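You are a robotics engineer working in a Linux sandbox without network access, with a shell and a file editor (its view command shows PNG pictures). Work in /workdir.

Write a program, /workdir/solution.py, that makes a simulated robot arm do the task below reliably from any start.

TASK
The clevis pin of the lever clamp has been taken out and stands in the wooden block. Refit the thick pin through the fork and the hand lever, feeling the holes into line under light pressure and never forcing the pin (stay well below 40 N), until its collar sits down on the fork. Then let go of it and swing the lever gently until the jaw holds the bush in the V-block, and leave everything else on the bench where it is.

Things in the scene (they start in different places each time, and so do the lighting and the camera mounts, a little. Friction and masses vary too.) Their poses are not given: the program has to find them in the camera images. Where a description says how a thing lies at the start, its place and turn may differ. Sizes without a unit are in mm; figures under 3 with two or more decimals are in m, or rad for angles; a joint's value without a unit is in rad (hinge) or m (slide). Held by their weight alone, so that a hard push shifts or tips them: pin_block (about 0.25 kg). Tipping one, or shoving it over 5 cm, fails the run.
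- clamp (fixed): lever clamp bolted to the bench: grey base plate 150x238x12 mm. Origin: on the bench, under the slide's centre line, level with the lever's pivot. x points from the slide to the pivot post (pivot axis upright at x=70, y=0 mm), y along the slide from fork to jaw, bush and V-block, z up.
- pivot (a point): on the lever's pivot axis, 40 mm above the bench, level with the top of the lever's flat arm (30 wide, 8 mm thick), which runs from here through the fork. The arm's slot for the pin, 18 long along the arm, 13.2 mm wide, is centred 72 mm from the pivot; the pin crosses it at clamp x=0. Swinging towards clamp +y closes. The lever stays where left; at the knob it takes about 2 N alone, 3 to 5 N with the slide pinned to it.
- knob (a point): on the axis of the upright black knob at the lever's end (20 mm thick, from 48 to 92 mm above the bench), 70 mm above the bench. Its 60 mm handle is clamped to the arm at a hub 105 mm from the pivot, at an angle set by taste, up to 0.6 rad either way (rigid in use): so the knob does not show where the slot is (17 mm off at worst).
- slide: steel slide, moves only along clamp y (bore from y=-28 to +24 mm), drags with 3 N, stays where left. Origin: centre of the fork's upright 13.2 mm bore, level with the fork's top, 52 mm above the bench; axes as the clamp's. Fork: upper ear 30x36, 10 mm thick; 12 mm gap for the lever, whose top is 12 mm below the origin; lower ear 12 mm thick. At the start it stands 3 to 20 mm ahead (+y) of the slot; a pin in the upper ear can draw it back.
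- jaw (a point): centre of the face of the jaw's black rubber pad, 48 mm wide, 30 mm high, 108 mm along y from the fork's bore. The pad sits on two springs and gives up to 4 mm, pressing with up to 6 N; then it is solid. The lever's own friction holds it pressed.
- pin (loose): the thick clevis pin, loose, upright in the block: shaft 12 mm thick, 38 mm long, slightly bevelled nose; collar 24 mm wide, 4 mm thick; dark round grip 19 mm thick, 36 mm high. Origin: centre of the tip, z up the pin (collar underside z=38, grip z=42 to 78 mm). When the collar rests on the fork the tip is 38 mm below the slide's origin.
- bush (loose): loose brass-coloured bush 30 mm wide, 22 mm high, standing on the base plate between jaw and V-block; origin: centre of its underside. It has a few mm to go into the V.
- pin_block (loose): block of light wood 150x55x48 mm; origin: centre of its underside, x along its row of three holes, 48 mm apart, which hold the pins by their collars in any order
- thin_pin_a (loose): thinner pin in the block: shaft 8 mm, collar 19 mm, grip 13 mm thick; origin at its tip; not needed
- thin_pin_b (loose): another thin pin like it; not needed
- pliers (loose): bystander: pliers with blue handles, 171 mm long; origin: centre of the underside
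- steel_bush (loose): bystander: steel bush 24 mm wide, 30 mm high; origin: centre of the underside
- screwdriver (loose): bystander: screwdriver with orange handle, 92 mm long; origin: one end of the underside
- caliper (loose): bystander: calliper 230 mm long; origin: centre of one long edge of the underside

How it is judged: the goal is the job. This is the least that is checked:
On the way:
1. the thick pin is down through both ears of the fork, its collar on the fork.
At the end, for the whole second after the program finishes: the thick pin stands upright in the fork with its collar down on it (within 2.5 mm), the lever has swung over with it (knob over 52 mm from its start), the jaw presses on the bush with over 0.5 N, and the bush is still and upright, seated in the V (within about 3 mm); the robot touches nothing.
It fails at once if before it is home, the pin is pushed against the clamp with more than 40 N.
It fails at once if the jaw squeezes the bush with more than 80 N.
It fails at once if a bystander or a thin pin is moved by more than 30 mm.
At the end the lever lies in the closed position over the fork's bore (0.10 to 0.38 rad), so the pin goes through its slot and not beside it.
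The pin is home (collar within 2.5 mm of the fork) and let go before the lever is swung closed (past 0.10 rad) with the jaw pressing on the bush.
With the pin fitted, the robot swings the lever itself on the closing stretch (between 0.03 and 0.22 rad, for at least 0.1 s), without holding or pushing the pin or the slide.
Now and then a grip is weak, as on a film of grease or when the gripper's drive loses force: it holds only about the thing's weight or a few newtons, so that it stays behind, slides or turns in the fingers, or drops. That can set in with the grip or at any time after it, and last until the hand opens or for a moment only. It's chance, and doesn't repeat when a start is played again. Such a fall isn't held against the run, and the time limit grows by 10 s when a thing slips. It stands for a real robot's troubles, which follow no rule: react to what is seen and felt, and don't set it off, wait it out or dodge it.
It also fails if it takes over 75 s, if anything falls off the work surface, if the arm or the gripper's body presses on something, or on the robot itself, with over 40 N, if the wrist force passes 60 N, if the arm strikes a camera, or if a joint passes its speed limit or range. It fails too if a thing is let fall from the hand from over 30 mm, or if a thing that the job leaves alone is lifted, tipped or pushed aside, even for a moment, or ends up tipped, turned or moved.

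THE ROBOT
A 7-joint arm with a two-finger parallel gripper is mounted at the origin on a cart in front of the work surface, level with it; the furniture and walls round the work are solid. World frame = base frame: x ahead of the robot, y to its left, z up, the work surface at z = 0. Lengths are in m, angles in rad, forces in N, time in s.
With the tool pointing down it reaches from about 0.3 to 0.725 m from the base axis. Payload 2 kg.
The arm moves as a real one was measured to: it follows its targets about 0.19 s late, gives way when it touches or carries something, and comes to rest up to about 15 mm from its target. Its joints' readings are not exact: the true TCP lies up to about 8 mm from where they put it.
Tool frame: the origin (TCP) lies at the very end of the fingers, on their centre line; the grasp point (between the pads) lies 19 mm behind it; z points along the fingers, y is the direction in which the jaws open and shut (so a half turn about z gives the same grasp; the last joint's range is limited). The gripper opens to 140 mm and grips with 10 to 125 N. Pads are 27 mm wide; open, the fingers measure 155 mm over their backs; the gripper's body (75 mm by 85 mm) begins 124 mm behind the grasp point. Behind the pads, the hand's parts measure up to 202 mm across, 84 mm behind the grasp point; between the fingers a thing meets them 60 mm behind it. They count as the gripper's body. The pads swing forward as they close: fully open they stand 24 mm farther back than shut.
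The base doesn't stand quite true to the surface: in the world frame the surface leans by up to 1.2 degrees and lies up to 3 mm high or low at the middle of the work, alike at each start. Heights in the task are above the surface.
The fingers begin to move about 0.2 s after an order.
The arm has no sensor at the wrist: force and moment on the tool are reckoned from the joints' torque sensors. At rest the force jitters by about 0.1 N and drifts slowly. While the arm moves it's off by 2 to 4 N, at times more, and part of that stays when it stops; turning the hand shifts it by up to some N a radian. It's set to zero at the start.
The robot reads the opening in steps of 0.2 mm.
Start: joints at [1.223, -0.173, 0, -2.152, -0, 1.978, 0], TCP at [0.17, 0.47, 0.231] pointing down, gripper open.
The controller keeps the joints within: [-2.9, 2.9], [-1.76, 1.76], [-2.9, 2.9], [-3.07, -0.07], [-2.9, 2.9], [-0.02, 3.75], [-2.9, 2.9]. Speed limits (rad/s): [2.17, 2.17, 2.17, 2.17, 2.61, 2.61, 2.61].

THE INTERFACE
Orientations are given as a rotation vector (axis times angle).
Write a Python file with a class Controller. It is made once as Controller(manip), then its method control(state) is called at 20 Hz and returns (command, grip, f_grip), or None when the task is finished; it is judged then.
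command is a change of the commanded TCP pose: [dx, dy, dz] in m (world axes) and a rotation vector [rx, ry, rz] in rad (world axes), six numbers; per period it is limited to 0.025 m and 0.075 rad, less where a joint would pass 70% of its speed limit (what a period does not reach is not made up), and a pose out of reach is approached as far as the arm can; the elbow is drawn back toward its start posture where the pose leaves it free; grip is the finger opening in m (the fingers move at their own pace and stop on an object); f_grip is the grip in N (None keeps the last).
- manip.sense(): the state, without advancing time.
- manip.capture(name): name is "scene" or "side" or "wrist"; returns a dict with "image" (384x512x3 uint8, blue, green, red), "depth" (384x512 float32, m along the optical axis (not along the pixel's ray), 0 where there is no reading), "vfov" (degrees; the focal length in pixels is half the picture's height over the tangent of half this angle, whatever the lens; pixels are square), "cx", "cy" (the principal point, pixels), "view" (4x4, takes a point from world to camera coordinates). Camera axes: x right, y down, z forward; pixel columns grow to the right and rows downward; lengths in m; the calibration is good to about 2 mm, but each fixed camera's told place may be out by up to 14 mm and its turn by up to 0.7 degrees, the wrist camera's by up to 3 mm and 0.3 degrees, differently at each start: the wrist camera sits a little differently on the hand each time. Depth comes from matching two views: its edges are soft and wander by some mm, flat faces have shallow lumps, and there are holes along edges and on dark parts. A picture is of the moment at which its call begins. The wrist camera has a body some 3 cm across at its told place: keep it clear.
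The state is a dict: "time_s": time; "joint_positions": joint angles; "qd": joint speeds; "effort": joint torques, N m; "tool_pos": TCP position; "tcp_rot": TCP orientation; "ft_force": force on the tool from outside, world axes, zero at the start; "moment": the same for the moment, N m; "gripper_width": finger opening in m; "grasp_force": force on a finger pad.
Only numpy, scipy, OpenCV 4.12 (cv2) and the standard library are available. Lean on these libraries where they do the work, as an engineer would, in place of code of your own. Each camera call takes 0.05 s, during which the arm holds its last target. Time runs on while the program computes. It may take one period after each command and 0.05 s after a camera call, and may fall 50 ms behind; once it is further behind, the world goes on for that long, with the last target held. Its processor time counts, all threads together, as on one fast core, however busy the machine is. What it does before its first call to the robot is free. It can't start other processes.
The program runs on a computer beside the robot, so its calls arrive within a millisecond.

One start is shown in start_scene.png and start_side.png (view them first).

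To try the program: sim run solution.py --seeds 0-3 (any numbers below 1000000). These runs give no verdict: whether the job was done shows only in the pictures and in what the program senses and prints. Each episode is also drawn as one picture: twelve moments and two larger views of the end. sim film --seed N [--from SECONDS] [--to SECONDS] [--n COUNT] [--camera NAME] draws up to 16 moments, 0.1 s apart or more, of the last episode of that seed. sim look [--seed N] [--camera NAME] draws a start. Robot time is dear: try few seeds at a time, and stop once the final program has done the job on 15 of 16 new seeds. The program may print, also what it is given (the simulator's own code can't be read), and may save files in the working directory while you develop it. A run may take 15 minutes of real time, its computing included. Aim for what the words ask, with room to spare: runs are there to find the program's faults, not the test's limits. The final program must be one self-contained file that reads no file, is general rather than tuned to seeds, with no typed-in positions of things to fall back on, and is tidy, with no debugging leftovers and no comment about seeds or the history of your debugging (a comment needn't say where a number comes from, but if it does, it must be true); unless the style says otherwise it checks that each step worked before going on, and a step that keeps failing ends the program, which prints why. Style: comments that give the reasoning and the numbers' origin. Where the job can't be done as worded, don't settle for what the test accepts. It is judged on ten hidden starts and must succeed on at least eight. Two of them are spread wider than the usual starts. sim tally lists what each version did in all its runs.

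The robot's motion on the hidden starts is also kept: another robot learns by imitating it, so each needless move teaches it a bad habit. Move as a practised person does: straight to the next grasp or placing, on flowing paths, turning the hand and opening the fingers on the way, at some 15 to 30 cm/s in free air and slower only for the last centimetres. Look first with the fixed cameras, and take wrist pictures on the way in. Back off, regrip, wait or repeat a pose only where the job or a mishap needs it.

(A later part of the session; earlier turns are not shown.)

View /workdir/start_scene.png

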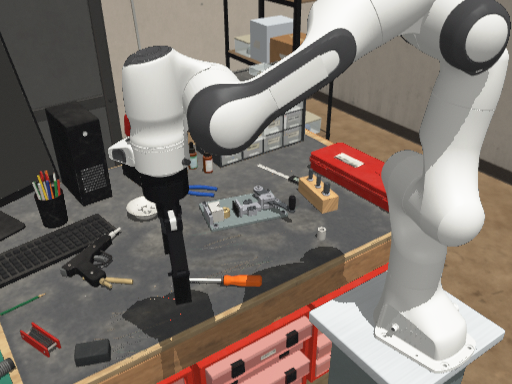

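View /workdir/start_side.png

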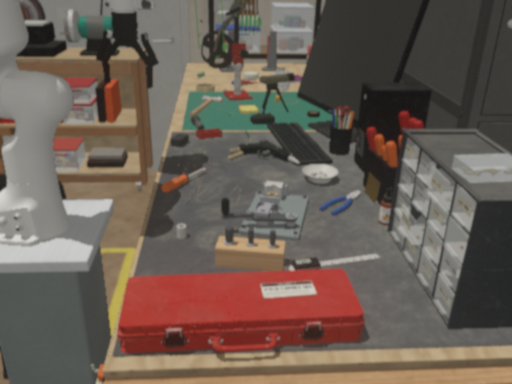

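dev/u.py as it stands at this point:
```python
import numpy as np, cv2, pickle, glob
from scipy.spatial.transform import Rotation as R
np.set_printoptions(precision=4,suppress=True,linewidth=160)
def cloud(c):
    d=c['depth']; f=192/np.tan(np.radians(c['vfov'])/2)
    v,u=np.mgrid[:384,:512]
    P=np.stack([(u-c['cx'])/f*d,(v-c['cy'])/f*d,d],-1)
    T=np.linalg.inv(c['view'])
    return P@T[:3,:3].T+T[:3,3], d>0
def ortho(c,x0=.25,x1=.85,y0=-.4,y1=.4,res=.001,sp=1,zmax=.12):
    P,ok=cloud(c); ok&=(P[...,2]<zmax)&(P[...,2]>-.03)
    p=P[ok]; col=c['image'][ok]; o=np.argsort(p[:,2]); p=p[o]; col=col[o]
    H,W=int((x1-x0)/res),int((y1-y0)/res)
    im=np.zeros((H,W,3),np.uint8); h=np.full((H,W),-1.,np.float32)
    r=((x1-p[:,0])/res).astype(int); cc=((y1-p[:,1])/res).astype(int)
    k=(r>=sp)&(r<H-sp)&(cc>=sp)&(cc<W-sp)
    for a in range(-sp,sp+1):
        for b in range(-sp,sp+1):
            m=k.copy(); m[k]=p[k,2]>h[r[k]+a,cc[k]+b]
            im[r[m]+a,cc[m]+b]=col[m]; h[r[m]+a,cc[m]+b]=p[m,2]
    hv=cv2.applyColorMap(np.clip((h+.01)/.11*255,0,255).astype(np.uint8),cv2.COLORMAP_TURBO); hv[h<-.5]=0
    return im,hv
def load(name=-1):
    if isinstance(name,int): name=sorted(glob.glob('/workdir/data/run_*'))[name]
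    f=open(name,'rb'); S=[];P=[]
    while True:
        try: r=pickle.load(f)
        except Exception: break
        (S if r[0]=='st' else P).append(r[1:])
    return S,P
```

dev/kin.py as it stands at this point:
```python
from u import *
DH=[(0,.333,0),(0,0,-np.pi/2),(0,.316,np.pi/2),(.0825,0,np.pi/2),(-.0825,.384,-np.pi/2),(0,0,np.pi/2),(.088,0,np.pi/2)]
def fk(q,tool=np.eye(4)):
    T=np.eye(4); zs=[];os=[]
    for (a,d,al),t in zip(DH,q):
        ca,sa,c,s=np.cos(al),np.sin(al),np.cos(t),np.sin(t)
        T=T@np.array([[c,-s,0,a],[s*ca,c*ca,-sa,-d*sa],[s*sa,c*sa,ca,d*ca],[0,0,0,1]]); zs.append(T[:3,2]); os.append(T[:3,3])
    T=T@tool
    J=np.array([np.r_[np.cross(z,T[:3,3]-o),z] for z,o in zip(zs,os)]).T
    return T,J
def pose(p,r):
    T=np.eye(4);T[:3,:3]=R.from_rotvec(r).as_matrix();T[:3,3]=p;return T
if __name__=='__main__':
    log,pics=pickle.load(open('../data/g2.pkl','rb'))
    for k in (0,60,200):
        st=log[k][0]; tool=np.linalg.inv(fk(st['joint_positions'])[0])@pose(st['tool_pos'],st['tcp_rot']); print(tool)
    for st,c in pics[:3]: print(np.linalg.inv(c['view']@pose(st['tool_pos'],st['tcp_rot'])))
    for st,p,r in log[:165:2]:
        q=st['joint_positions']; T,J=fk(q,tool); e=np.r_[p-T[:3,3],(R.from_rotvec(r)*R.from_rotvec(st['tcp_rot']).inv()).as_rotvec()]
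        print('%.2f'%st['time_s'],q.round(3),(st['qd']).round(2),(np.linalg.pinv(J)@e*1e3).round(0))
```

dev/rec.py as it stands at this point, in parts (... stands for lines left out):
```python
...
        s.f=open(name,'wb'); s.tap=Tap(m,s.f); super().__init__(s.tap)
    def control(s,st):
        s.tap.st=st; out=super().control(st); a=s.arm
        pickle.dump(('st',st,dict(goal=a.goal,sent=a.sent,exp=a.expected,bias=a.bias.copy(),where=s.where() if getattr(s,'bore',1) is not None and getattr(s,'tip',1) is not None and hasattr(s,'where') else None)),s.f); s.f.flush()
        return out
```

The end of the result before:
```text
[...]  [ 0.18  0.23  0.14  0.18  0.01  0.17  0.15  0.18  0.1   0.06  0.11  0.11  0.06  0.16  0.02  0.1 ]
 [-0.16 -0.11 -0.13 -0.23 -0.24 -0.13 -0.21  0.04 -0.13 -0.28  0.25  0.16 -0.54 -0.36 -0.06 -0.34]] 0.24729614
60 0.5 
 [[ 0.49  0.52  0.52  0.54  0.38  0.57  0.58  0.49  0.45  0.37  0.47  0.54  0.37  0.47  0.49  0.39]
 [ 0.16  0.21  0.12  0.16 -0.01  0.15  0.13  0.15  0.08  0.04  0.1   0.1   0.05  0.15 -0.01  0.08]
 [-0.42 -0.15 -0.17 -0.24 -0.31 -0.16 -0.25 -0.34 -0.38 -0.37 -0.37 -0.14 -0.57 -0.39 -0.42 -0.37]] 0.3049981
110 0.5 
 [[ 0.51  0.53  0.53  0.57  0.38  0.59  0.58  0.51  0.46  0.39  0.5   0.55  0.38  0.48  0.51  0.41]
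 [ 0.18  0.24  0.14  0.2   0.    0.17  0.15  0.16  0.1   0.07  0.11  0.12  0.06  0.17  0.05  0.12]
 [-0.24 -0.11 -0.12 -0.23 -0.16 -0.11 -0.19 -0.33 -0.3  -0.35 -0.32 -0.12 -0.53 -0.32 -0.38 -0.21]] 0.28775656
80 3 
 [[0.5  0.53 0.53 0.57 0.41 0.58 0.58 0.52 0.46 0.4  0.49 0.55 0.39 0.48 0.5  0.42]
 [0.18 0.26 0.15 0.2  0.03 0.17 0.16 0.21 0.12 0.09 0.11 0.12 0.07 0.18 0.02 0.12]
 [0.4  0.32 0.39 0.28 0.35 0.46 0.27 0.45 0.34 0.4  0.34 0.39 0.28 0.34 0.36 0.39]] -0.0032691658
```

```bash
cd /workdir; cat > solution.py <<'E'
"""Refit the clevis pin of the lever clamp, then swing the lever shut.

The fixed cameras give the rough places of clamp and pin block. Wrist pictures taken on the way
give the fork's bore, the lever's slot, the thick pin and, once gripped, its pose in the fingers.
Bore and held pin are measured by the same camera, so the errors of its mount and of the joint
readings cancel. The rest is done by feel, under a few newtons.

Every step is a generator that yields once per control period. Units are m, rad, N and s.
"Measured" sizes were read off rectified wrist pictures of the clamp; all other sizes of things
are those of the task description.
"""
import time
from collections import deque

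import cv2
import numpy as np
from scipy import fft
from scipy.optimize import least_squares
from scipy.spatial.transform import Rotation

cv2.setNumThreads(1)  # all threads count against the clock, so more of them gain nothing

MM = 1e-3

PIVOT_X, HUB_RADIUS, HANDLE_LENGTH = 70 * MM, 105 * MM, 60 * MM
FORK_TOP, BORE_RADIUS, LEVER_DEPTH, KNOB_TOP = 52 * MM, 6.6 * MM, 12 * MM, 92 * MM
BLOCK_TOP, HOLE_PITCH = 48 * MM, 48 * MM
SHAFT_LENGTH, GRIP_BASE, PIN_LENGTH, GRIP_RADIUS = 38 * MM, 42 * MM, 78 * MM, 9.5 * MM
GRIP_MIDDLE = (GRIP_BASE + PIN_LENGTH) / 2
THIN_GRIP_RADIUS = 6.5 * MM
# The pin as cylinders (radius, bottom, top): shaft, collar, grip.
PIN_PARTS = [(6 * MM, 0, SHAFT_LENGTH), (12 * MM, SHAFT_LENGTH, GRIP_BASE), (GRIP_RADIUS, GRIP_BASE, PIN_LENGTH)]

# Plans are rectangles (x0, x1, y0, y1, height) in mm, later ones lying over earlier ones; the
# first is the bare bench round the thing. Measured, with like heights lumped together.
CLAMP_PLAN = [(-68, 112, -67, 201, 0), (-53, 97, -52, 186, 12),                    # bench, plate
              (-15, 15, 10, 85, 30), (-27, 27, 38, 64, 30),                        # slide, guides
              (-24, 24, 140, 180, 48), (-15, 15, -22, 12, 48),                     # V-block, fork
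              (57, 83, -13, 13, 48), (15, 57, -24, 0, 48)]                         # pivot, open lever
BLOCK_PLAN = [(-90, 90, -42, 42, 0), (-75, 75, -27.5, 27.5, 48)]
SLIDE_PLAN = [(-10, 10, 30, 91, 28), (-14, 14, -26, -14, 40), (-14, 14, -14, 30, 52),
              (-24, 24, 91, 108, 44), (-24, 24, 108, 114, 12)]                     # from the bore
LEVER_PLAN = [(-112, -15, -21, 21, 12), (-112, -15, -15, 15, 40), (-112, -98, -7, 7, 52)]  # from the pivot

WIDE_OPEN = 140 * MM  # keeps the fingers out of the wrist camera's way
OPEN = 45 * MM        # 13 mm each side of pin or knob, yet clear of the next pin in the block
PIN_GRIP, KNOB_GRIP = 60.0, 15.0
# The pads give, so the 19 mm grip reads about 16 mm at 60 N; a 13 mm grip cannot reach this.
LEAST_WIDTH = 13.5 * MM
# Fingertips 5 mm above the collar: more than the camera's 3 mm error, and if the pin slides up
# in a weak grip the collar soon meets them.
GRASP_LEVEL = GRIP_BASE + 5 * MM
CARRY_LEVEL = KNOB_TOP + 15 * MM  # of the pin's tip; the knob is the tallest thing on its way
FEEL_FORCE, SEAT_FORCE = 6.0, 9.0  # above the 2 to 4 N error of the force reading, far below 40 N


class Mishap(Exception):
    """The pin is not where it should be; worth finding it and gripping it anew."""


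class Failure(Exception):
    """The job cannot go on."""


# ---------------------------------------------------------------------------------- geometry

def norm(v):
    return np.linalg.norm(v, axis=-1)


def unit(v):
    return v / norm(v)[..., None]


def turn2(angle):
    c, s = np.cos(angle), np.sin(angle)
    return np.array([[c, -s], [s, c]])


def bearing(v):
    return np.arctan2(v[1], v[0])


def wrap(angle):
    return (angle + np.pi) % (2 * np.pi) - np.pi


def frame(origin, z, x_hint):
    """The pose at origin with this z axis, and its x axis as near x_hint as can be."""
    y = unit(np.cross(z, x_hint))
    return np.vstack([np.c_[np.cross(y, z), y, z, origin], [0, 0, 0, 1]])


def heading(yaw):
    return np.array([np.cos(yaw), np.sin(yaw), 0.0])


def to_world(pose, points):
    return points @ pose[:3, :3].T + pose[:3, 3]


def to_local(pose, points):
    return (points - pose[:3, 3]) @ pose[:3, :3]


def gap(a, b):
    """The shift and rotation vector (world axes) that take pose b to pose a."""
    return np.r_[a[:3, 3] - b[:3, 3], Rotation.from_matrix(a[:3, :3] @ b[:3, :3].T).as_rotvec()]


def shifted(pose, by):
    """The pose moved by a shift, or by a shift and a rotation vector."""
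    out = pose.copy()
    out[:3, 3] += by[:3]
    if len(by) == 6:
        out[:3, :3] = Rotation.from_rotvec(by[3:]).as_matrix() @ pose[:3, :3]
    return out


def capped(v, length, angle):
    return np.r_[v[:3] / max(1, norm(v[:3]) / length), v[3:] / max(1, norm(v[3:]) / angle)]


# ------------------------------------------------------------------------------------ vision

class Picture:
    """A camera picture as world points, with each point's place on the bench and height above it."""

    def __init__(self, shot, hand=None):
        self.image, depth, self.hand = shot["image"], shot["depth"], hand
        self.camera = np.linalg.inv(shot["view"])
        self.eye = self.camera[:3, 3]
        rows, cols = depth.shape
        self.focal = rows / 2 / np.tan(np.radians(shot["vfov"]) / 2)
        self.centre = np.array([shot["cx"], shot["cy"]])
        u = np.float32((np.arange(cols) - shot["cx"]) / self.focal)
        v = np.float32((np.arange(rows) - shot["cy"]) / self.focal)
        local = cv2.merge([u * depth, v[:, None] * depth, depth])
        self.points = cv2.transform(local, self.camera[:3])
        self.valid = depth > 0
        # Depth edges are about 2 pixels soft, so tests of visibility use the nearest depth around.
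        self.nearest = cv2.erode(np.where(self.valid, depth, np.float32(99)), np.ones((5, 5)))
        self.nearest[self.nearest == 99] = 0
        if hand is not None:
            self.in_hand = cv2.transform(local, (np.linalg.inv(hand) @ self.camera)[:3])
            fingers = cv2.inRange(self.in_hand, (-0.04, -0.11, -0.2), (0.04, 0.11, 0.002))
            self.valid &= cv2.dilate(fingers, np.ones((7, 7))) == 0
        # In log brightness an edge is as strong in shadow as in light.
        self.shade = np.log(np.float32(cv2.cvtColor(self.image, cv2.COLOR_BGR2GRAY)) + 20)
        self.fit_bench()

    def fit_bench(self):
        """RANSAC for the bench plane: per picture, as its lean differs with the camera's errors."""
        p = self.points[::7, ::7][self.valid[::7, ::7]].astype(float)
        p = p[(abs(p[:, 2]) < 0.05) & (norm(p[:, :2]) < 0.9)]
        if len(p) < 50:
            raise Failure("the bench is not in the picture")
        a = np.c_[p[:, :2], np.ones(len(p))]
        trios = np.random.default_rng(0).integers(len(p), size=(60, 3))
        planes = (np.linalg.pinv(a[trios]) @ p[trios, 2, None])[..., 0]
        band = max(1.5 * MM, 0.005 * self.eye[2])  # depth noise grows with range
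        near = max(abs(planes @ a.T - p[:, 2]) < band, key=np.count_nonzero)
        for _ in range(3):
            self.plane = np.linalg.lstsq(a[near], p[near, 2], rcond=None)[0]
            near = abs(a @ self.plane - p[:, 2]) < band
        self.plane[2] -= 1 * MM  # measured: plate, lever and fork all read 1 mm low otherwise
        self.up = unit(np.r_[-self.plane[:2], 1.0])
        to_height = np.r_[self.up, -self.plane[2] * self.up[2]]
        self.height = cv2.transform(self.points, to_height[None])
        self.foot = cv2.transform(self.points, np.eye(4)[:2] - np.outer(self.up[:2], to_height))

    def above(self, xy, height):
        """The point at a height above the bench place xy."""
        return np.r_[xy, self.plane @ np.r_[xy, 1]] + height * self.up

    def standing(self, xy, height=0.0, yaw=0.0):
        return frame(self.above(xy, height), self.up, heading(yaw))

    def height_of(self, point):
        return (point - self.above(point[:2], 0)) @ self.up

    def foot_of(self, point):
        return (point - self.height_of(point) * self.up)[:2]

    def pixels(self, points):
        p = to_local(self.camera, points)
        return np.float32(p[..., :2] / p[..., 2:] * self.focal + self.centre)

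    def clearance(self, points):
        """How far the camera sees past each point; negative where it is hidden or out of view."""
        u, v = np.rint(self.pixels(points)).astype(int).T
        rows, cols = self.nearest.shape
        inside = (u >= 0) & (u < cols) & (v >= 0) & (v < rows)
        seen = self.nearest[v.clip(0, rows - 1), u.clip(0, cols - 1)]
        return np.where(inside, seen - to_local(self.camera, points)[:, 2], -1)

    def around(self, xy, reach):
        near = (cv2.inRange(self.foot, tuple(xy - reach), tuple(xy + reach)) > 0) & self.valid
        return self.foot[near], self.height[near]

    def metal(self):
        """Grey and not much darker than the bench: rules out black and coloured clutter."""
        bench = self.valid[::7, ::7] & (abs(self.height[::7, ::7]) < 4 * MM)
        grey = cv2.cvtColor(self.image, cv2.COLOR_BGR2HSV)[..., 1] < 80
        return grey & (self.shade > np.median(self.shade[::7, ::7][bench]) - 0.5)

    def wood(self):
        """Pale orange to yellow."""
        return cv2.inRange(cv2.cvtColor(self.image, cv2.COLOR_BGR2HSV), (6, 30, 50), (32, 185, 255)) > 0


def plan_heights(plan, xy):
    x, y = np.moveaxis(xy, -1, 0) / MM
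    top = np.full(x.shape, np.nan)
    for x0, x1, y0, y1, z in plan:
        top[(x >= x0) & (x < x1) & (y >= y0) & (y < y1)] = z * MM
    return top


def plan_misfit(plan, xy, height):
    """Mean height error under the plan, capped at 12 mm; a pose with few points scores middling."""
    off = abs(plan_heights(plan, xy) - height)
    return np.r_[np.minimum(off[np.isfinite(off)], 12 * MM), np.full(20, 6 * MM)].mean()


def vote_maps(pic, looks_right, levels, low, shape, cell):
    """For each level, a top view of the evidence for and against a surface at that level."""
    keep = pic.valid & (abs(pic.height - 0.045) < 0.065)
    keep &= cv2.inRange(pic.foot, tuple(low), tuple(low + (shape - 0.01) * cell)) > 0
    index = ((pic.foot[keep] - low) / cell).astype(int) @ [shape[1], 1]
    count = np.bincount(index, minlength=shape.prod())
    height, looks = (np.bincount(index, v[keep], shape.prod()) / count.clip(1) for v in (pic.height, looks_right(pic)))
    fits = [np.exp(-((height - z) / (7 * MM + 0.3 * z)) ** 2) * (looks if z else 1) for z in levels]
    # Tall parts count for more: from afar the 12 mm plate is hardly told from the bench.
    votes = [(2 * fit - 1) * (1 + z / (12 * MM)) for fit, z in zip(fits, levels)]
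    return np.float32(votes * (count > 0)).reshape(-1, *shape)


def place_plan(plan, looks_right, pictures, centre, reach, yaws, cell):
    """Find a plan within reach of centre by correlation. Generator; returns (score, origin, yaw)."""
    x0, x1, y0, y1, _ = np.array(plan[0]) * MM
    middle = np.array([x0 + x1, y0 + y1]) / 2
    half = int(np.hypot(x1 - x0, y1 - y0) / 2 / cell)
    shifts = np.ceil(2 * np.broadcast_to(reach, 2) / cell).astype(int)
    shape = np.array([fft.next_fast_len(n + 2 * half, real=True) for n in shifts])
    low = centre + turn2(np.mean(yaws)) @ middle - reach - half * cell
    levels = sorted({z * MM for *_, z in plan})
    votes = fft.rfft2(np.mean([vote_maps(pic, looks_right, levels, low, shape, cell) for pic in pictures], 0))
    axis = np.arange(-half, half + 1) * cell
    grid = np.stack(np.meshgrid(axis, axis, indexing="ij"), -1)
    found = []
    for yaw in yaws:
        yield
        model = plan_heights(plan, grid @ turn2(yaw) + middle)
        masks = np.float32([model == z for z in levels])
        score = fft.irfft2((votes * fft.rfft2(masks, shape).conj()).sum(0), shape)[:shifts[0], :shifts[1]]
        where = np.array(np.unravel_index(score.argmax(), score.shape))
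        found.append([score.max() / masks.sum(), *(low + (where + half + 0.5) * cell - turn2(yaw) @ middle), yaw])
    # The weighted mean over the best yaw and its neighbours is finer than the steps.
    best = np.argmax(found, 0)[0]
    peak = np.array(found[max(best - 1, 0):best + 2])
    _, x, y, yaw = np.average(peak, 0, peak[:, 0] - peak[:, 0].max() * 0.9 + abs(peak[:, 0] - peak[:, 0].max() * 0.9) + 1e-9)
    return found[best][0], np.array([x, y]), yaw


# An outline is rows of (x, y, z, nx, ny): a point on an edge and the direction of its bright side.

def arc(radius, z, bright_inside=False, middle=0.0, sweep=2 * np.pi, count=32):
    angles = middle + ((np.arange(count) + 0.5) / count - 0.5) * sweep
    out = np.c_[np.cos(angles), np.sin(angles)]
    return np.c_[radius * out, np.full(count, z), -out if bright_inside else out]


def line(a_mm, b_mm, bright_side, count=12):
    return np.c_[np.linspace(a_mm, b_mm, count) * MM, np.tile(bright_side, (count, 1))]


# Measured. The fork's outline is about its bore; the two screws are dark sockets in bright discs.
FORK_OUTLINE = np.vstack([arc(BORE_RADIUS, 0), line([-15, -12, 0], [-15, 20, 0], [1, 0]),
                          line([15, -12, 0], [15, 20, 0], [-1, 0]), line([-13, -14, 0], [13, -14, 0], [0, 1])])
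PIVOT_OUTLINE = np.vstack([arc(3.5 * MM, 46 * MM), arc(14 * MM, 42 * MM, True)])
HUB_OUTLINE = np.vstack([arc(2.6 * MM, 55 * MM), arc(6.5 * MM, 55 * MM, True)])
# The held grip, seen between the black pads from the hand's -x side: its foot on the bright
# collar, the far rim of its top, and the lines where it sinks into the pads.
HELD_OUTLINE = np.vstack([arc(GRIP_RADIUS, GRIP_BASE, False, np.pi, 1.7, 24), arc(GRIP_RADIUS, PIN_LENGTH, False, 0, 1.7, 12),
                          line([-5, -8, 52], [-5, -8, 76], [0, 1]), line([-5, 8, 52], [-5, 8, 76], [0, -1])])


def grip_outline(pic, pin, radius=GRIP_RADIUS):
    """Silhouette of a standing pin's dark grip, as this picture's camera sees it."""
    near = bearing(to_local(pin, pic.eye))
    sides = [heading(near + turn)[:2] for turn in (np.pi / 2, -np.pi / 2)]
    return np.vstack([arc(radius, GRIP_BASE, False, near, np.pi, 16), arc(radius, PIN_LENGTH, False, near + np.pi, np.pi, 16),
                      *(line([*s * radius / MM, GRIP_BASE / MM], [*s * radius / MM, PIN_LENGTH / MM], s) for s in sides)])


def fit_outline(pic, outline, pose, reach=4 * MM, overhang=25 * MM):
    """Slide an outline in its pose's xy plane onto the picture's edges; returns (pose, score).

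    Colour edges are sharp where depth edges are soft, and some 60 points average well below a
    pixel. Points with something more than `overhang` in front of them are left out.
    """
    step = 0.2 * MM
    seen = pic.clearance(to_world(pose, outline[:, :3])) > -overhang
    if seen.mean() < 0.45:
        return pose, 0.0
    spot, normal = outline[seen, :3], np.c_[outline[seen, 3:], np.zeros(seen.sum())]
    pixel = norm(to_world(pose, spot[0]) - pic.eye) / pic.focal
    span, n = max(1, round(0.8 * pixel / step)), int(1.42 * reach / step) + 1
    across = np.arange(-n - span, n + span + 1)[:, None] * step
    uv = pic.pixels(to_world(pose, spot[:, None] + across * normal[:, None]))
    shade = cv2.remap(pic.shade, uv, None, cv2.INTER_LINEAR, borderMode=cv2.BORDER_REPLICATE)
    rise = (shade[:, 2 * span:] - shade[:, :-2 * span]).clip(0)
    rise /= rise.max(1, keepdims=True).clip(0.1) ** 0.75  # so one hard shadow cannot outvote the rest
    axis = np.arange(-reach, reach + step / 2, step)
    shifts = np.stack(np.meshgrid(axis, axis, [0]), -1).reshape(-1, 3)
    score = np.take_along_axis(rise, np.rint(normal @ shifts.T / step).astype(int) + n, 1).mean(0)
    peak = (score - 0.9 * score.max()).clip(1e-9) * (norm(shifts - shifts[score.argmax()]) < 1.2 * MM)
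    return shifted(pose, pose[:3, :3] @ np.average(shifts, 0, peak)), float(score.max())


GOOD_OUTLINE = 0.3


def pin_distance(pin, points):
    """Signed distance of points from the surface of a pin at this pose."""
    p = to_local(pin, points)
    r = np.hypot(p[:, 0], p[:, 1])
    parts = []
    for radius, bottom, top in PIN_PARTS:
        a, b = r - radius, abs(p[:, 2] - (top + bottom) / 2) - (top - bottom) / 2
        parts.append(np.hypot(a.clip(0), b.clip(0)) + np.minimum(np.maximum(a, b), 0))
    return np.min(parts, 0)


def fit_pin(points, pin, tilt_axes):
    """Fit the pin to depth points, tilting only about the given own axes (0: x, 1: y).

    Returns (pose, number of points on its surface).
    """
    def placed(x):
        turn = np.zeros(3)
        turn[tilt_axes] = x[3:] * 0.03  # a unit of tilt moves the ends about as far as a unit of shift
        out = shifted(pin, np.r_[x[:3] * MM, pin[:3, :3] @ turn])
        return shifted(out, GRIP_MIDDLE * (pin[:3, 2] - out[:3, 2]))

    if len(points) < 30:
        return pin, 0
    x, some = np.zeros(3 + len(tilt_axes)), points[::1 + len(points) // 500]
    for tolerance in (2.0, 0.5):  # mm: first a wide catch, then deaf to soft edges and neighbours
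        x = least_squares(lambda x: pin_distance(placed(x), some) / MM, x, loss="cauchy", f_scale=tolerance,
                          xtol=1e-2, ftol=1e-3, max_nfev=12).x
    return placed(x), int(np.sum(abs(pin_distance(placed(x), points)) < 1.2 * MM))


def grip_pixels(pic, pin):
    """About how many pixels the grip's round top covers: the yardstick for fit_pin's count."""
    return np.pi * (GRIP_RADIUS * pic.focal / norm(to_world(pin, np.array([0, 0, PIN_LENGTH])) - pic.eye)) ** 2


def see_standing_pin(pic, pin):
    """Refine the pose of a pin standing within some 10 mm of this place; None if it is not there."""
    xy = pic.foot_of(to_world(pin, np.array([0, 0, GRIP_MIDDLE])))
    near = cv2.inRange(pic.foot, tuple(xy - 20 * MM), tuple(xy + 20 * MM)) > 0
    near &= (pic.nearest > 0) & (pic.height > pic.height_of(pin[:3, 3]) + GRIP_BASE + 3 * MM) & (pic.height < 0.135)
    near &= abs(pic.in_hand[..., 1]) < 17 * MM if norm(to_local(pic.hand, pin[:3, 3])[:2]) < 10 * MM else pic.valid
    if near.sum() < 0.6 * grip_pixels(pic, pin):
        return None
    top = np.percentile(pic.height[near], 85)
    guess = pic.standing(np.median(pic.foot[near & (pic.height > top - 3 * MM)], 0), top - PIN_LENGTH)
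    pin, count = fit_pin(pic.points[near], guess, [])
    if count < 0.8 * grip_pixels(pic, pin):
        return None
    sharper, score = fit_outline(pic, grip_outline(pic, pin), pin, 2 * MM)
    return sharper if score > GOOD_OUTLINE else pin


def see_held_pin(pic, held):
    """The pin's pose in the hand frame, starting from the last known one; None if it is gone.

    Between flat pads it can only slide, and tilt about the jaw axis.
    """
    y = held[1, 3]
    points = pic.in_hand[cv2.inRange(pic.in_hand, (-0.04, y - 6 * MM, -0.06), (0.04, y + 6 * MM, 0.04)) > 0]
    points = points[(points[:, 2] < 8 * MM) | (pin_distance(held, points) < 3 * MM)]
    fit, count = fit_pin(points, held, [1])
    if count < 0.6 * grip_pixels(pic, pic.hand @ held):
        return None
    # Depth gives the tilt to about 0.02 rad; a smaller change is noise, and is taken back.
    tilt = gap(held, fit)[3:]
    if norm(tilt) < 0.04:
        fit = shifted(fit, np.r_[GRIP_MIDDLE * (fit[:3, 2] - held[:3, 2]), tilt])
    if lean(fit) < 0.2:
        sharper, score = fit_outline(pic, HELD_OUTLINE, pic.hand @ fit, 2 * MM, overhang=0.1)
        if score > GOOD_OUTLINE:
            return np.linalg.inv(pic.hand) @ sharper
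    return fit


def lean(held):
    """Angle between a held pin and the fingers."""
    return np.arccos(np.clip(-held[2, 2], -1, 1))


def jaw_centre(pic, width):
    """Where the camera sees the middle of the open fingers along tool y: its mount's error."""
    reach = width / 2 + 15 * MM
    y = pic.in_hand[..., 1][cv2.inRange(pic.in_hand, (-0.02, -reach, -0.04), (0.02, reach, 0.002)) > 0]
    y = y[abs(y) > width / 2 - 6 * MM]
    return (np.median(y[y > 0]) + np.median(y[y < 0])) / 2 if y.size and y.min() < 0 < y.max() else 0.0


def see_knob(pic, xy, reach):
    """Bench place of the knob's axis, from its top face; None if that is not seen."""
    foot, height = pic.around(xy, reach)
    top = foot[abs(height - KNOB_TOP) < 5 * MM]
    return np.median(top, 0) if len(top) > 25 else None


class Clamp:
    """What is known of the clamp: the slide's pose, and other places as xy in that frame."""

    def __init__(self, slide, pivot, swing, knob):
        self.slide, self.pivot, self.swing, self.knob = slide, pivot, swing, knob

    @property
    def up(self):
        return self.slide[:3, 2]

    @property
    def slot(self):
        """Where the lever's slot crosses the slide's line."""
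        return np.array([0, self.pivot[1] + PIVOT_X * np.tan(self.swing)])

    def point(self, xy, z=0.0):
        return to_world(self.slide, np.r_[xy, z])

    def knob_swing(self, point):
        """The lever's angle when the knob is at this point (closing is clockwise from above)."""
        return self.swing - wrap(bearing(to_local(self.slide, point)[:2] - self.pivot) - bearing(self.knob - self.pivot))


def survey_clamp(pic, origin, yaw, reach=0.04, spread=0.3):
    """Measure the clamp in a wrist picture. Generator; returns a Clamp, or None if not seen well."""
    score, origin, yaw = yield from place_plan(CLAMP_PLAN, Picture.metal, [pic], origin, reach,
                                               yaw + np.arange(-spread, spread, 0.05), 3 * MM)
    axes = turn2(yaw)
    xy, height = pic.around(origin, 0.14)
    xy, height = (xy[::2] - origin) @ axes, height[::2]
    on_track = abs(xy[:, 0]) < 24 * MM
    travel = min(np.arange(-29, 26) * MM, key=lambda s: plan_misfit(SLIDE_PLAN, xy[on_track] - [0, s], height[on_track]))
    yield
    off_track = (abs(xy[:, 0]) > 19 * MM) & (abs(xy[:, 0]) < 55 * MM) & (abs(xy[:, 1]) < 70 * MM)
    swing = min(np.arange(-0.5, 0.4, 0.015),
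                key=lambda a: plan_misfit(LEVER_PLAN, (xy[off_track] - [PIVOT_X, 0]) @ turn2(-a), height[off_track]))
    yield
    slide, _ = fit_outline(pic, FORK_OUTLINE, pic.standing(origin + axes @ [0, travel], FORK_TOP, yaw))
    pivot, pivot_score = fit_outline(pic, PIVOT_OUTLINE, pic.standing(origin + axes @ [PIVOT_X, 0]), 5 * MM)
    yield
    # Unlike the knob, the hub's screw lies on the line from the pivot through the slot.
    hub, hub_score = fit_outline(pic, HUB_OUTLINE, pic.standing(pivot[:2, 3] - turn2(yaw - swing)[:, 0] * HUB_RADIUS), 7 * MM)
    foot, height = pic.around(hub[:2, 3], HANDLE_LENGTH + 15 * MM)
    top = foot[(abs(height - KNOB_TOP) < 5 * MM) & (abs(norm(foot - hub[:2, 3]) - HANDLE_LENGTH) < 12 * MM)
               & (norm(foot - pivot[:2, 3]) > HUB_RADIUS + 35 * MM)]
    pivot, hub = (to_local(slide, pose[:3, 3])[:2] for pose in (pivot, hub))
    print("survey %.2f %.2f %.2f %.2f" % (score, _, pivot_score, hub_score), origin, yaw, travel, swing, bearing((hub - pivot) * [-1, 1]), pivot, norm(hub - pivot), len(top))  #DBG
    if (min(score, pivot_score, hub_score) < GOOD_OUTLINE or len(top) < 25
            or abs(norm(hub - pivot) - HUB_RADIUS) > 3 * MM or abs(pivot[0] - PIVOT_X) > 3 * MM):
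        return None
    knob = to_local(slide, pic.above(np.median(top, 0), 0))[:2]
    return Clamp(slide, pivot, bearing((hub - pivot) * [-1, 1]), knob)


def see_thick_pin(pic, block, row):
    """Pick the thick pin out of the block's three holes. Generator; returns its pose or None."""
    _, block, row = yield from place_plan(BLOCK_PLAN, Picture.wood, [pic], block, 0.04, row + np.arange(-0.42, 0.43, 0.07), 3 * MM)
    best, lead = None, 0.05
    for hole in (-1, 0, 1):
        yield
        pin = pic.standing(block + turn2(row) @ [hole * HOLE_PITCH, 0], BLOCK_TOP - SHAFT_LENGTH)
        thick, score = fit_outline(pic, grip_outline(pic, pin), pin, 5 * MM)
        _, thin_score = fit_outline(pic, grip_outline(pic, pin, THIN_GRIP_RADIUS), pin, 5 * MM)
        print("hole %.2f %.2f" % (score, thin_score), (thick - pin)[:2, 3])  #DBG
        if score > GOOD_OUTLINE and score - thin_score > lead:
            best, lead = thick, score - thin_score
    return best


# ------------------------------------------------------------------------------------- the arm

# Modified Denavit-Hartenberg rows (a, d, twist in quarter turns) of the Franka arm; they
# reproduce this robot's reported TCP pose from its joint angles.
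LINKS = [(0, 0.333, 0), (0, 0, -1), (0, 0.316, 1), (0.0825, 0, 1), (-0.0825, 0.384, -1), (0, 0, 1), (0.088, 0, 1)]
# The arm hangs on its target by springs and dampers, at the joints and at the flange, and its
# joints have dry friction. These values were fitted to logged free moves (residual 1 to 2 mm).
JOINT_SPRING = np.array([56, 26, 76, 25, 15, 41, 6.3])
JOINT_DAMPER = np.array([8.4, 6.5, 6.6, 6.4, 1.7, 4.1, 0.9])
JOINT_FRICTION = np.array([1.25, 0.87, 1.17, 0.76, 0.34, 1.06, 0.14])
FLANGE_SPRING, FLANGE_DAMPER = np.repeat([490, 4.0], 3), np.repeat([51, 0.6], 3)
MASSES, ROTOR_INERTIA = (6.2, 4.5, 3.1), 0.04  # lumped at elbow, wrist and flange
DELAY = 0.11  # what is left of the arm's lag once the target leads as the model says


def arm_model(joints, tcp):
    """The TCP's Jacobian and the joint-space inertia, damping and stiffness."""
    link, axes, origins = np.eye(4), [], []
    for (a, d, sin), q in zip(LINKS, joints):
        cos, c, s = 1 - abs(sin), np.cos(q), np.sin(q)
        link = link @ [[c, -s, 0, a], [s * cos, c * cos, -sin, -d * sin], [s * sin, c * sin, cos, d * cos], [0, 0, 0, 1]]
        axes.append(link[:3, 2])
        origins.append(link[:3, 3])

    def jacobian(point, count=7):
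        return np.c_[np.cross(axes, point - origins), axes].T * (np.arange(7) < count)

    flange = jacobian(origins[6] + 0.107 * axes[6])
    lumps = jacobian(origins[3], 3), jacobian(origins[4], 4), flange
    inertia = ROTOR_INERTIA * np.eye(7) + sum(m * j[:3].T @ j[:3] for m, j in zip(MASSES, lumps))
    damper = np.diag(JOINT_DAMPER) + flange.T * FLANGE_DAMPER @ flange
    spring = np.diag(JOINT_SPRING) + flange.T * FLANGE_SPRING @ flange
    return jacobian(tcp), inertia, damper, spring


def progress(t, duration):
    """Share of a stroke done after time t: cosine ramps of up to 0.7 s round a steady speed."""
    ramp = min(0.7, duration / 2)

    def run_up(s):
        return s - ramp / 2 if s > ramp else max(0.0, s - ramp / np.pi * np.sin(np.pi * s / ramp)) / 2

    return 1.0 if t >= duration else (run_up(t) - run_up(t - duration + ramp)) / (duration - ramp)


class Arm:
    """Plans smooth motion and makes the soft arm follow it to about a millimetre.

    The plan is a sum of strokes that may overlap, so a new goal bends the path without a stop,
    plus a velocity, `glide`, for motion steered from period to period.
    """

    GLIDE_TIME = 0.08  # changes of glide are smoothed over this

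    def __init__(self, state):
        self.time, self.strokes = state["time_s"], []
        self.glide, self.gliding, self.bias = np.zeros(6), np.zeros(6), np.zeros(6)
        self.settling = np.ones(3)  # world axes whose error is integrated away; off where it would wind up on contact
        self.force = np.zeros(3)
        self.update(state)
        self.goal = self.sent = self.expected = self.pose

    def update(self, state):
        self.dt, self.time = min(state["time_s"] - self.time, 0.15), state["time_s"]
        self.pose = shifted(np.eye(4), np.r_[state["tool_pos"], state["tcp_rot"]])
        self.position, self.joints, self.joint_speed = self.pose[:3, 3], state["joint_positions"], state["qd"]
        self.force = (self.force + state["ft_force"]) / 2

    def left(self, ahead=0.0):
        """What the strokes still have to cover."""
        return sum((way * (1 - progress(self.time + ahead - t, span)) for t, span, way in self.strokes), np.zeros(6))

    def speed(self, ahead=0.0):
        return (self.left(ahead - 0.05) - self.left(ahead + 0.05)) / 0.1 + self.gliding

    def time_left(self):
        return max([t + span - self.time for t, span, _ in self.strokes], default=-1.0)

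    def go(self, goal, speed=0.28, least=0.4):
        """Add the stroke that ends the motion at goal."""
        self.glide = np.zeros(6)
        goal = shifted(goal, -self.gliding * self.GLIDE_TIME)
        way = gap(goal, shifted(self.goal, -self.left())) - self.left()
        cruise = max(norm(way[:3]) / speed, norm(way[3:]) / 0.8)
        # The square root keeps the peak acceleration of short strokes below 1 m/s^2.
        self.strokes.append((self.time, max(least, cruise + min(cruise, 0.7), 2.6 * np.sqrt(norm(way[:3]))), way))
        self.goal = goal

    def halt(self):
        self.gliding, self.glide = self.speed(), np.zeros(6)
        self.goal, self.strokes = shifted(self.goal, -self.left()), []

    def relax(self):
        """Stop pressing: take the present pose as the goal."""
        self.gliding, self.glide, self.goal, self.strokes = np.zeros(6), np.zeros(6), self.pose, []

    def command(self):
        """The next change of the target. The gains were tuned on the fitted model."""
        self.strokes = [stroke for stroke in self.strokes if self.time < stroke[0] + stroke[1] + 2 * DELAY]
        self.gliding = self.gliding + (self.glide - self.gliding) * self.dt / (self.dt + self.GLIDE_TIME)
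        self.goal = shifted(self.goal, self.gliding * self.dt)
        self.expected = shifted(self.goal, -self.left(-DELAY) - DELAY * self.gliding)
        jacobian, inertia, damper, spring = arm_model(self.joints, self.position)
        inverse, moving = np.linalg.pinv(jacobian), jacobian @ self.joint_speed
        error = capped(gap(self.expected, self.pose), 10 * MM, 0.03)
        speed_error = capped(self.speed(-DELAY) - moving, 0.05, 0.2)
        acceleration = (2 * self.left() - self.left(-0.05) - self.left(0.05)) / 0.05 ** 2
        # Only 80 % of the friction is made up for, so that this term alone never moves a joint.
        wanted = self.joint_speed + inverse @ (self.speed() + 4 * error - moving)
        torque = (inertia @ inverse @ acceleration + 1.1 * damper @ inverse @ self.speed()
                  + 0.8 * JOINT_FRICTION * np.tanh(wanted / 0.025))
        rate = np.r_[3.4 * self.settling, 2, 2, 2] * capped(error, 5 * MM, 0.015)
        self.bias = capped(self.bias + rate * self.dt, 20 * MM, 0.06)
        lead = jacobian @ np.linalg.solve(spring, torque) + self.bias + 0.9 * error + 0.07 * speed_error
        # Kept inside the robot's own limits, so that `sent` stays equal to its target.
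        step = capped(gap(shifted(self.goal, lead - self.left()), self.sent), 0.022, 0.065)
        self.sent = shifted(self.sent, step)
        return step


# ------------------------------------------------------------------------------------- the job

class Controller:
    def __init__(self, manip):
        self.manip, self.state = manip, manip.sense()
        self.arm = Arm(self.state)
        self.opening, self.squeeze = WIDE_OPEN, PIN_GRIP
        self.clamp = None
        self.held = None           # the pin's pose in the hand frame while it is gripped
        self.yaw = 0.0             # of the hand, from taking the pin to taking the knob
        self.no_load = np.zeros(3)  # the force reading just before contact
        self.steps = self.job()

    def control(self, state):
        self.state = state
        self.arm.update(state)
        try:
            next(self.steps)
        except StopIteration:
            return None
        except Failure as why:
            print("Stopped:", why)
            return None
        return self.arm.command(), self.opening, self.squeeze

    def job(self):
        pin = yield from self.find_the_work()
        try:
            yield from self.grasp(pin)
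            yield from self.fit_pin()
            knob = yield from self.let_go_of_pin()
        except Mishap as why:
            raise Failure(why)
        yield from self.close_lever(knob)

    # Small helpers.

    def look(self):
        return Picture(self.manip.capture("wrist"), self.arm.pose)

    def think(self, work):
        """Run a vision generator in slices short enough to keep the arm moving meanwhile."""
        try:
            while True:
                yield
                end = time.process_time() + 0.03
                while time.process_time() < end:
                    next(work)
        except StopIteration as done:
            return done.value

    def until(self, condition, patience=6.0):
        """Carry on until condition() holds, and say whether it did. Notices a lost pin."""
        end = self.arm.time + patience
        while not condition():
            if self.arm.time > end:
                return False
            yield
            if self.held is not None and self.state["gripper_width"] < LEAST_WIDTH:
                self.held = None
                raise Mishap("the pin has left the fingers")
        return True

    def nearly_there(self, seconds=0.0):
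        yield from self.until(lambda: self.arm.time_left() <= seconds)

    def open_hand(self, width=OPEN):
        self.held, self.opening = None, width
        self.arm.relax()
        yield from self.until(lambda: self.state["gripper_width"] > 35 * MM, 1.5)
        self.arm.settling = np.ones(3)

    def close_hand(self, force):
        """Close, and say whether something as thick as the pin's grip or the knob is held."""
        self.opening, self.squeeze = 0.0, force
        yield from self.until(lambda: self.state["grasp_force"] > force / 3 or self.state["gripper_width"] < 5 * MM, 1.5)
        return LEAST_WIDTH < self.state["gripper_width"] < 26 * MM

    def hand_down(self, point, up):
        return frame(point, -up, heading(self.yaw))

    def holding_pin_at(self, tip, up):
        """The hand pose that holds the pin upright with its tip at this point."""
        return frame(tip, up, heading(self.yaw)) @ np.linalg.inv(self.held)

    def tip(self, hand=None):
        """The held pin's tip in the slide's frame, for the actual hand pose or another."""
        return to_local(self.clamp.slide, ((self.arm.pose if hand is None else hand) @ self.held)[:3, 3])

    def check_grip(self, pic):
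        """Follow the pin if it has moved in the fingers."""
        held = see_held_pin(pic, self.held)
        if held is None:
            raise Mishap("the pin is not to be seen in the fingers")
        print("%.2f held" % self.arm.time, held[:3, 3] / MM, held[0, 2])  #DBG
        if norm((held - self.held)[:3, 3]) > 0.7 * MM:
            self.held = held

    # Finding clamp and pin, on the way to the block.

    def find_the_work(self):
        arm = self.arm
        fixed = [Picture(self.manip.capture(name)) for name in ("scene", "side")]
        centre, reach = np.array([0.51, 0.0]), np.array([0.22, 0.45])  # all that the arm reaches ahead of it
        clamp_score, origin, yaw = yield from self.think(place_plan(
            CLAMP_PLAN, Picture.metal, fixed, centre, reach, np.arange(-np.pi, np.pi, 0.13), 8 * MM))
        block_score, block, row = yield from self.think(place_plan(
            BLOCK_PLAN, Picture.wood, fixed, centre, reach, np.arange(-np.pi / 2, np.pi / 2, 0.13), 8 * MM))
        print("coarse", clamp_score, origin, yaw, block_score, block, row)  #DBG
        if min(clamp_score, block_score) < 0.05:
            raise Failure("the fixed cameras do not show the clamp and the pin block")
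        self.set_yaw(yaw, origin)
        hover = np.mean([pic.above(block, KNOB_TOP + 45 * MM) for pic in fixed], 0)
        up = unit(fixed[0].up + fixed[1].up)
        way = unit(block - arm.position[:2])
        arm.go(self.hand_down(hover, up))

        # The clamp is measured in passing, through the wide-open fingers.
        yield from self.until(lambda: (origin - arm.position[:2]) @ way < 0.01 or arm.time_left() < 0.5)
        self.clamp = yield from self.think(survey_clamp(self.look(), origin, yaw))
        if self.clamp is None:
            yield from self.survey_from_above(fixed[0].above(origin, 0), yaw)
            arm.go(self.hand_down(hover, up))
        print("clamp", self.clamp.slide[:3, 3], self.clamp.slot, self.clamp.knob)  #DBG
        # With the camera's side of the hand towards the knob, the open fingers can later slide
        # straight from pin to knob, and the pin is drawn back mostly along the stiff jaw axis.
        self.set_yaw(bearing(self.clamp.point(self.clamp.slot) - self.clamp.point(self.clamp.knob)), origin)
        arm.go(self.hand_down(hover, self.clamp.up), least=0.8)

        for distance in (0.09, 0.04, 0.005):
            yield from self.until(lambda: norm(arm.position[:2] - block) < distance, 3.0)
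            pin = yield from self.think(see_thick_pin(self.look(), block, row))
            if pin is not None:
                return pin
        raise Failure("no thick pin is to be seen in the block")

    def set_yaw(self, yaw, place):
        """Of the two like grasps, take the first unless the last joint would come near its limit."""
        self.yaw = yaw if abs(wrap(yaw - bearing(place))) < 2.0 else yaw + np.pi

    def survey_from_above(self, place, yaw):
        for height, spread in ((0.16, 0.3), (0.21, 0.6)):
            self.arm.go(self.hand_down(place + [0, 0, height], np.array([0, 0, 1.0])))
            yield from self.nearly_there()
            self.clamp = yield from self.think(survey_clamp(self.look(), place[:2], yaw, 0.06, spread))
            if self.clamp is not None:
                return
        raise Failure("the clamp's pivot, hub and knob cannot be made out")

    # Taking the pin and fitting it.

    def grasp(self, pin):
        """Take a standing pin by its grip, from above."""
        arm, up = self.arm, pin[:3, 2]
        self.opening = OPEN
        arm.go(self.hand_down(pin[:3, 3] + (PIN_LENGTH + 18 * MM) * up, up), least=0.75)
        yield from self.until(lambda: arm.time_left() < 0.35 and self.state["gripper_width"] < OPEN + 15 * MM)
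        pic = self.look()
        pin = see_standing_pin(pic, pin)
        if pin is None:
            raise Mishap("the pin is not where it was seen")
        # Well centred, the closing fingers shove neither pin nor block.
        off_centre = jaw_centre(pic, self.state["gripper_width"]) * arm.goal[:3, 1]
        print("pin", pin[:3, 3], pic.height_of(pin[:3, 3]), off_centre)  #DBG
        arm.go(self.hand_down(pin[:3, 3] + GRASP_LEVEL * pic.up - off_centre, pic.up), speed=0.13)
        # The fingers take 0.2 s to start, so they are ordered as the arm is arriving.
        yield from self.until(lambda: arm.time_left() < 0.05 and norm((arm.position - arm.goal[:3, 3])[:2]) < 1.5 * MM, 2.5)
        if not (yield from self.close_hand(PIN_GRIP)):
            raise Mishap("the fingers did not close on the thick pin")
        pic = self.look()
        # At this moment the pin still stands upright, which tells its tilt in the fingers.
        axis = pic.up @ arm.pose[:3, :3] * [1, 0, 1]
        self.held = see_held_pin(pic, frame(to_local(arm.pose, pin[:3, 3]), unit(axis), [1, 0, 0]))
        if self.held is None:
            raise Mishap("the pin is not to be seen in the fingers")
        print("%.2f held" % self.arm.time, self.held[:3, 3] / MM, self.held[0, 2], to_local(arm.pose, pin[:3, 3]) / MM)  #DBG

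    def fit_pin(self):
        yield from self.carry_to_fork()
        if not (yield from self.enter_upper_ear()):
            raise Mishap("the pin does not find the fork's bore")
        yield from self.feel_for_slot()
        yield from self.seat_pin()

    def carry_to_fork(self):
        arm, clamp = self.arm, self.clamp
        start = self.tip()[2]
        # Straight up until the shaft is nearly out of its hole, then over in one sweep.
        arm.go(shifted(arm.goal, (CARRY_LEVEL - FORK_TOP - start) * clamp.up), least=1.0)
        yield from self.until(lambda: self.tip()[2] > min(start + 28 * MM, 20 * MM), 2.0)
        self.check_grip(self.look())
        arm.go(self.holding_pin_at(clamp.point([0, 0], CARRY_LEVEL - FORK_TOP - 5 * MM), clamp.up))
        # Two looks on the way in. The second is as low as it can be before the pin hides the bore.
        yield from self.until(lambda: norm(self.tip()[:2]) < 25 * MM)
        self.aim_at_bore(6 * MM)
        arm.go(self.holding_pin_at(clamp.point([0, 0], 17 * MM), clamp.up), least=0.9)
        yield from self.until(lambda: self.tip()[2] < 44 * MM)
        self.aim_at_bore(2.5 * MM)
        arm.go(self.holding_pin_at(clamp.point([0, 0], 17 * MM), clamp.up))
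        yield from self.nearly_there(0.35)

    def aim_at_bore(self, reach):
        pic = self.look()
        self.check_grip(pic)
        slide = self.clamp.slide
        guess = frame(pic.above(pic.foot_of(slide[:3, 3]), FORK_TOP), pic.up, slide[:3, 0])
        found, score = fit_outline(pic, FORK_OUTLINE, guess, reach, overhang=12 * MM)
        print("%.2f bore %.2f" % (self.arm.time, score), found[:3, 3] / MM, self.tip() / MM)  #DBG
        self.clamp.slide = found if score > GOOD_OUTLINE else guess

    def feel(self, aim, force, deep_enough, patience, floor=None, stop_on_stall=False):
        """Steer the tip to aim(t) while pressing down with a set force, or holding it at `floor`.

        Returns whether deep_enough(tip) came true, before a stall or the end of patience.
        """
        arm, axes, start = self.arm, self.clamp.slide[:3, :3], self.arm.time
        depths, next_look = deque(maxlen=6), arm.time + 0.5

        def step():
            nonlocal next_look
            if arm.time > next_look:  # a weak grip would spoil the depth reckoned from the hand
                next_look = arm.time + 0.6
                self.check_grip(self.look())
            tip, planned = self.tip(), self.tip(arm.goal)
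            if tip[2] > 4 * MM:  # the reading's offset depends on how the arm moves: tare on the way
                self.no_load += 0.25 * (arm.force - self.no_load)
            load = (arm.force - self.no_load) @ axes[:, 2]
            arm.settling[2] = tip[2] > 4 * MM
            sideways = 6 * (aim(arm.time - start) - planned[:2])
            # 3 mm/s per newton: about 2 cm/s in free air, and stable against the arm's ~1 N/mm.
            down = 3 * MM * (force - load)
            if floor is not None:
                down = min(down, 6 * (planned[2] - floor))
            arm.glide = capped(np.r_[axes @ np.r_[sideways, -down], 0, 0, 0], 0.035, 1)
            depths.append(tip[2])
            stalled = len(depths) == depths.maxlen and depths[0] - tip[2] < 0.4 * MM and load > 0.6 * force
            return deep_enough(tip) or (stop_on_stall and stalled)

        yield from self.until(step, patience)
        print("%.2f feel" % arm.time, self.tip() / MM, arm.force - self.no_load, deep_enough(self.tip()))  #DBG
        return deep_enough(self.tip())

    def enter_upper_ear(self):
        def inside(tip):
            return tip[2] < -5 * MM

        self.no_load = self.arm.force.copy()
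        if (yield from self.feel(lambda t: np.zeros(2), FEEL_FORCE, inside, 3.0, stop_on_stall=True)):
            return True
        # A spiral whose turns are closer than the bore's 1.2 mm of play.
        if not (yield from self.feel(lambda t: (1 + t) * MM * heading(6 * t)[:2], FEEL_FORCE, inside, 4.5)):
            return False
        self.clamp.slide = shifted(self.clamp.slide, self.clamp.slide[:3, :2] @ self.tip()[:2])
        return True

    def feel_for_slot(self):
        """Draw the slide back with the pin, then let the pin find the lever's slot."""
        def through(tip):
            return tip[2] < -LEVER_DEPTH - 3.5 * MM

        def sweep(t):
            return slot + [0, np.interp(t, [0, 0.8, 2.2, 4.0, 6.0], [0, -4, 4, -7, 6]) * MM]

        slot = self.clamp.slot
        # The tip stays above the lever until it is nearly over the slot: from far ahead it could
        # drop beside the lever instead.
        yield from self.feel(lambda t: slot, FEEL_FORCE, lambda tip: abs(tip[1] - slot[1]) < 2.5 * MM, 3.0, floor=-8 * MM)
        if not ((yield from self.feel(lambda t: slot, FEEL_FORCE, through, 2.0, stop_on_stall=True))
                or (yield from self.feel(sweep, FEEL_FORCE, through, 6.0))):
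            raise Mishap("the pin does not find the lever's slot")

    def seat_pin(self):
        def home(tip):
            return tip[2] < 2.5 * MM - SHAFT_LENGTH

        centre = self.tip()[:2]
        self.arm.settling = np.zeros(3)  # the holes guide the pin now
        if not ((yield from self.feel(lambda t: centre, SEAT_FORCE, home, 3.0, stop_on_stall=True))
                or (yield from self.feel(lambda t: centre + (1 + t) * MM * heading(6 * t)[:2], SEAT_FORCE, home, 3.0))):
            raise Mishap("the pin sticks short of home")
        # On until the collar is felt on the fork.
        yield from self.feel(lambda t: centre, FEEL_FORCE,
                             lambda tip: (self.arm.force - self.no_load) @ self.clamp.up > 4, 0.8)

    def let_go_of_pin(self):
        """Open the hand, check that the pin is home and in the slot, and return the knob's place."""
        clamp, pin = self.clamp, self.arm.pose @ self.held
        yield from self.open_hand()
        pic = self.look()
        pin = see_standing_pin(pic, pin)
        print("home", None if pin is None else (pic.height_of(pin[:3, 3]) + SHAFT_LENGTH - FORK_TOP, to_local(clamp.slide, pin[:3, 3])))  #DBG
        if pin is None or pic.height_of(pin[:3, 3]) + SHAFT_LENGTH - FORK_TOP > 2 * MM:
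            raise Mishap("the pin's collar is not down on the fork")
        knob = see_knob(pic, pic.foot_of(clamp.point(clamp.knob)), 30 * MM)
        knob = clamp.point(clamp.knob) if knob is None else pic.above(knob, FORK_TOP)
        # A pin beside the lever would be over 20 mm from the slot.
        slot_y = clamp.pivot[1] + PIVOT_X * np.tan(clamp.knob_swing(knob))
        print("knob", to_local(clamp.slide, knob), slot_y)  #DBG
        if abs(to_local(clamp.slide, pin[:3, 3])[1] - slot_y) > 8 * MM:
            raise Mishap("the pin stands beside the lever")
        return knob - jaw_centre(pic, self.state["gripper_width"]) * self.arm.pose[:3, 1]

    # Closing the clamp.

    def close_lever(self, knob):
        arm, clamp = self.arm, self.clamp
        # 16 mm above the fork the fingertips clear the hub and hold the knob's upper half.
        arm.go(self.hand_down(knob + 16 * MM * clamp.up, clamp.up), speed=0.2)
        yield from self.until(lambda: arm.time_left() < 0.05 and norm((arm.position - arm.goal[:3, 3])[:2]) < 3 * MM, 2.5)
        if not (yield from self.close_hand(KNOB_GRIP)):
            raise Failure("the fingers did not close on the knob")
        pressed = yield from self.swing_lever()
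        swing = clamp.knob_swing(arm.position)
        yield from self.open_hand()
        arm.go(shifted(arm.goal, 45 * MM * clamp.up), speed=0.2)
        yield from self.nearly_there(-DELAY)
        pic = self.look()
        knob = see_knob(pic, pic.foot_of(arm.position), 25 * MM)
        print("end", pressed, swing, None if knob is None else clamp.knob_swing(pic.above(knob, 0)))  #DBG

    def swing_lever(self):
        """Swing the knob round the pivot until the jaw is felt to be solid; say whether it was."""
        arm, clamp = self.arm, self.clamp
        pivot, start = clamp.point(clamp.pivot), arm.time
        arm.settling = np.zeros(3)
        self.no_load = arm.force.copy()

        def step():
            swing = clamp.knob_swing(arm.position)
            tangent = unit(np.cross(arm.position - pivot, clamp.up))
            if swing < 0.06:  # tare on the running friction; the jaw cannot be pressing yet
                self.no_load += 0.25 * (arm.force - self.no_load)
            # The hand turns with the lever, so the knob does not twist between the pads.
            rate = np.interp(swing, [0, 0.1], [0.6, 0.17]) * min(1, (arm.time - start) / 0.3)
            arm.glide = rate * np.r_[np.cross(arm.goal[:3, 3] - pivot, clamp.up), -clamp.up]
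            push = (self.no_load - arm.force) @ tangent
            print("%.2f swing %.3f %.3f push %.1f" % (arm.time, swing, clamp.knob_swing(arm.goal[:3, 3]), push))  #DBG
            return push > 8 or clamp.knob_swing(arm.goal[:3, 3]) > 0.45

        return (yield from self.until(step))
E
python3 - <<'E'
s=open('/workdir/dev/rec.py').read()
s=s.replace("where=s.where() if getattr(s,'bore',1) is not None and getattr(s,'tip',1) is not None and hasattr(s,'where') else None","where=s.tip() if s.held is not None else None,held=s.held")
open('/workdir/dev/rec.py','w').write(s)
E
cd dev; cat > t7.py <<'E'
from u import *
import sys,time; sys.path.insert(0,'..')
from solution import *
from kin import pose
def run(g):
    try:
        while True: next(g)
    except StopIteration as e: return e.value
S,P=load(0); P=[Picture(c,pose(st['tool_pos'],st['tcp_rot'])) for n,st,c in P if n=='wrist']
c=run(survey_clamp(P[0],np.array([.512,.068]),0.)); print(c.slot,c.knob)
pin=run(see_thick_pin(P[1],np.array([.608,-.084]),.38)); print(pin)
for i in(2,3):
    t=time.process_time(); p=see_standing_pin(P[i],pin); print(p[:3,3],P[i].height_of(p[:3,3]),jaw_centre(P[i],.045),time.process_time()-t)
h=frame(to_local(P[4].hand,p[:3,3]),unit(P[4].up@P[4].hand[:3,:3]*[1,0,1]),[1,0,0]);print(h)
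for i in range(4,9):
    t=time.process_time(); g=see_held_pin(P[i],h); print(g[:3,3],g[0,2],time.process_time()-t)
    pts=P[i].in_hand[cv2.inRange(P[i].in_hand,(-.04,-.008,-.06),(.04,.004,.008))>0]; f,n=fit_pin(pts,h,[1]); print('   ',f[:3,3],f[0,2],n,len(pts),grip_pixels(P[i],P[i].hand@h))
E
OMP_NUM_THREADS=1 python3 t7.py
```

```text
survey 1.19 0.83 0.90 0.69 [0.5344 0.0579] 0.05543075299139571 -0.007 -0.2899999999999998 -0.26760596005967513 [0.0699 0.0069] 0.10519765066896185 196
[ 0.     -0.0123] [-0.0907 -0.0286]
hole 0.32 0.60 [-0.0006 -0.004 ]
hole 0.63 0.46 [ 0.0002 -0.0001]
hole 0.41 0.64 [ 0.0015 -0.0032]
[[ 1.      0.      0.007   0.6268]
 [-0.0001  0.9998  0.0212 -0.0954]
 [-0.007  -0.0212  0.9998  0.0179]
 [ 0.      0.      0.      1.    ]]
[ 0.6219 -0.0939  0.016 ] 0.009513207519818538 -0.0019615442 0.03561695499999962
[ 0.6263 -0.092   0.0155] 0.009606370583043346 -0.0017769337 0.03704903599999998
[[ 1.      0.     -0.0011  0.0026]
 [ 0.     -1.     -0.     -0.0034]
 [-0.0011  0.     -1.      0.0488]
 [ 0.      0.      0.      1.    ]]
[ 0.003  -0.0015  0.0483] -0.0011148451328471002 0.029028135999999982
    [ 0.0018 -0.0014  0.0483] -0.012056610484209133 587 653 559.4566665539445
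[ 0.0029 -0.0015  0.0484] -0.001114845132847101 0.02929487200000036
    [ 0.0017 -0.001   0.0483] -0.012778075646591584 574 616 559.4658764663703
[ 0.0031 -0.0015  0.0483] -0.0011148451328471013 0.030841577000000342
    [ 0.0026 -0.0015  0.0483] -0.023307157131522715 569 616 559.4633270225895
[ 0.0031 -0.0015  0.0483] -0.0011148451328470991 0.030385213999999827
    [ 0.0018 -0.0016  0.0482] -0.012977058449068924 575 610 559.4607660477184
[ 0.0031 -0.0015  0.0483] -0.0011148451328471004 0.028253197000000174
    [ 0.0024 -0.0012  0.0483] -0.020711504628695684 564 613 559.4599865408998
```

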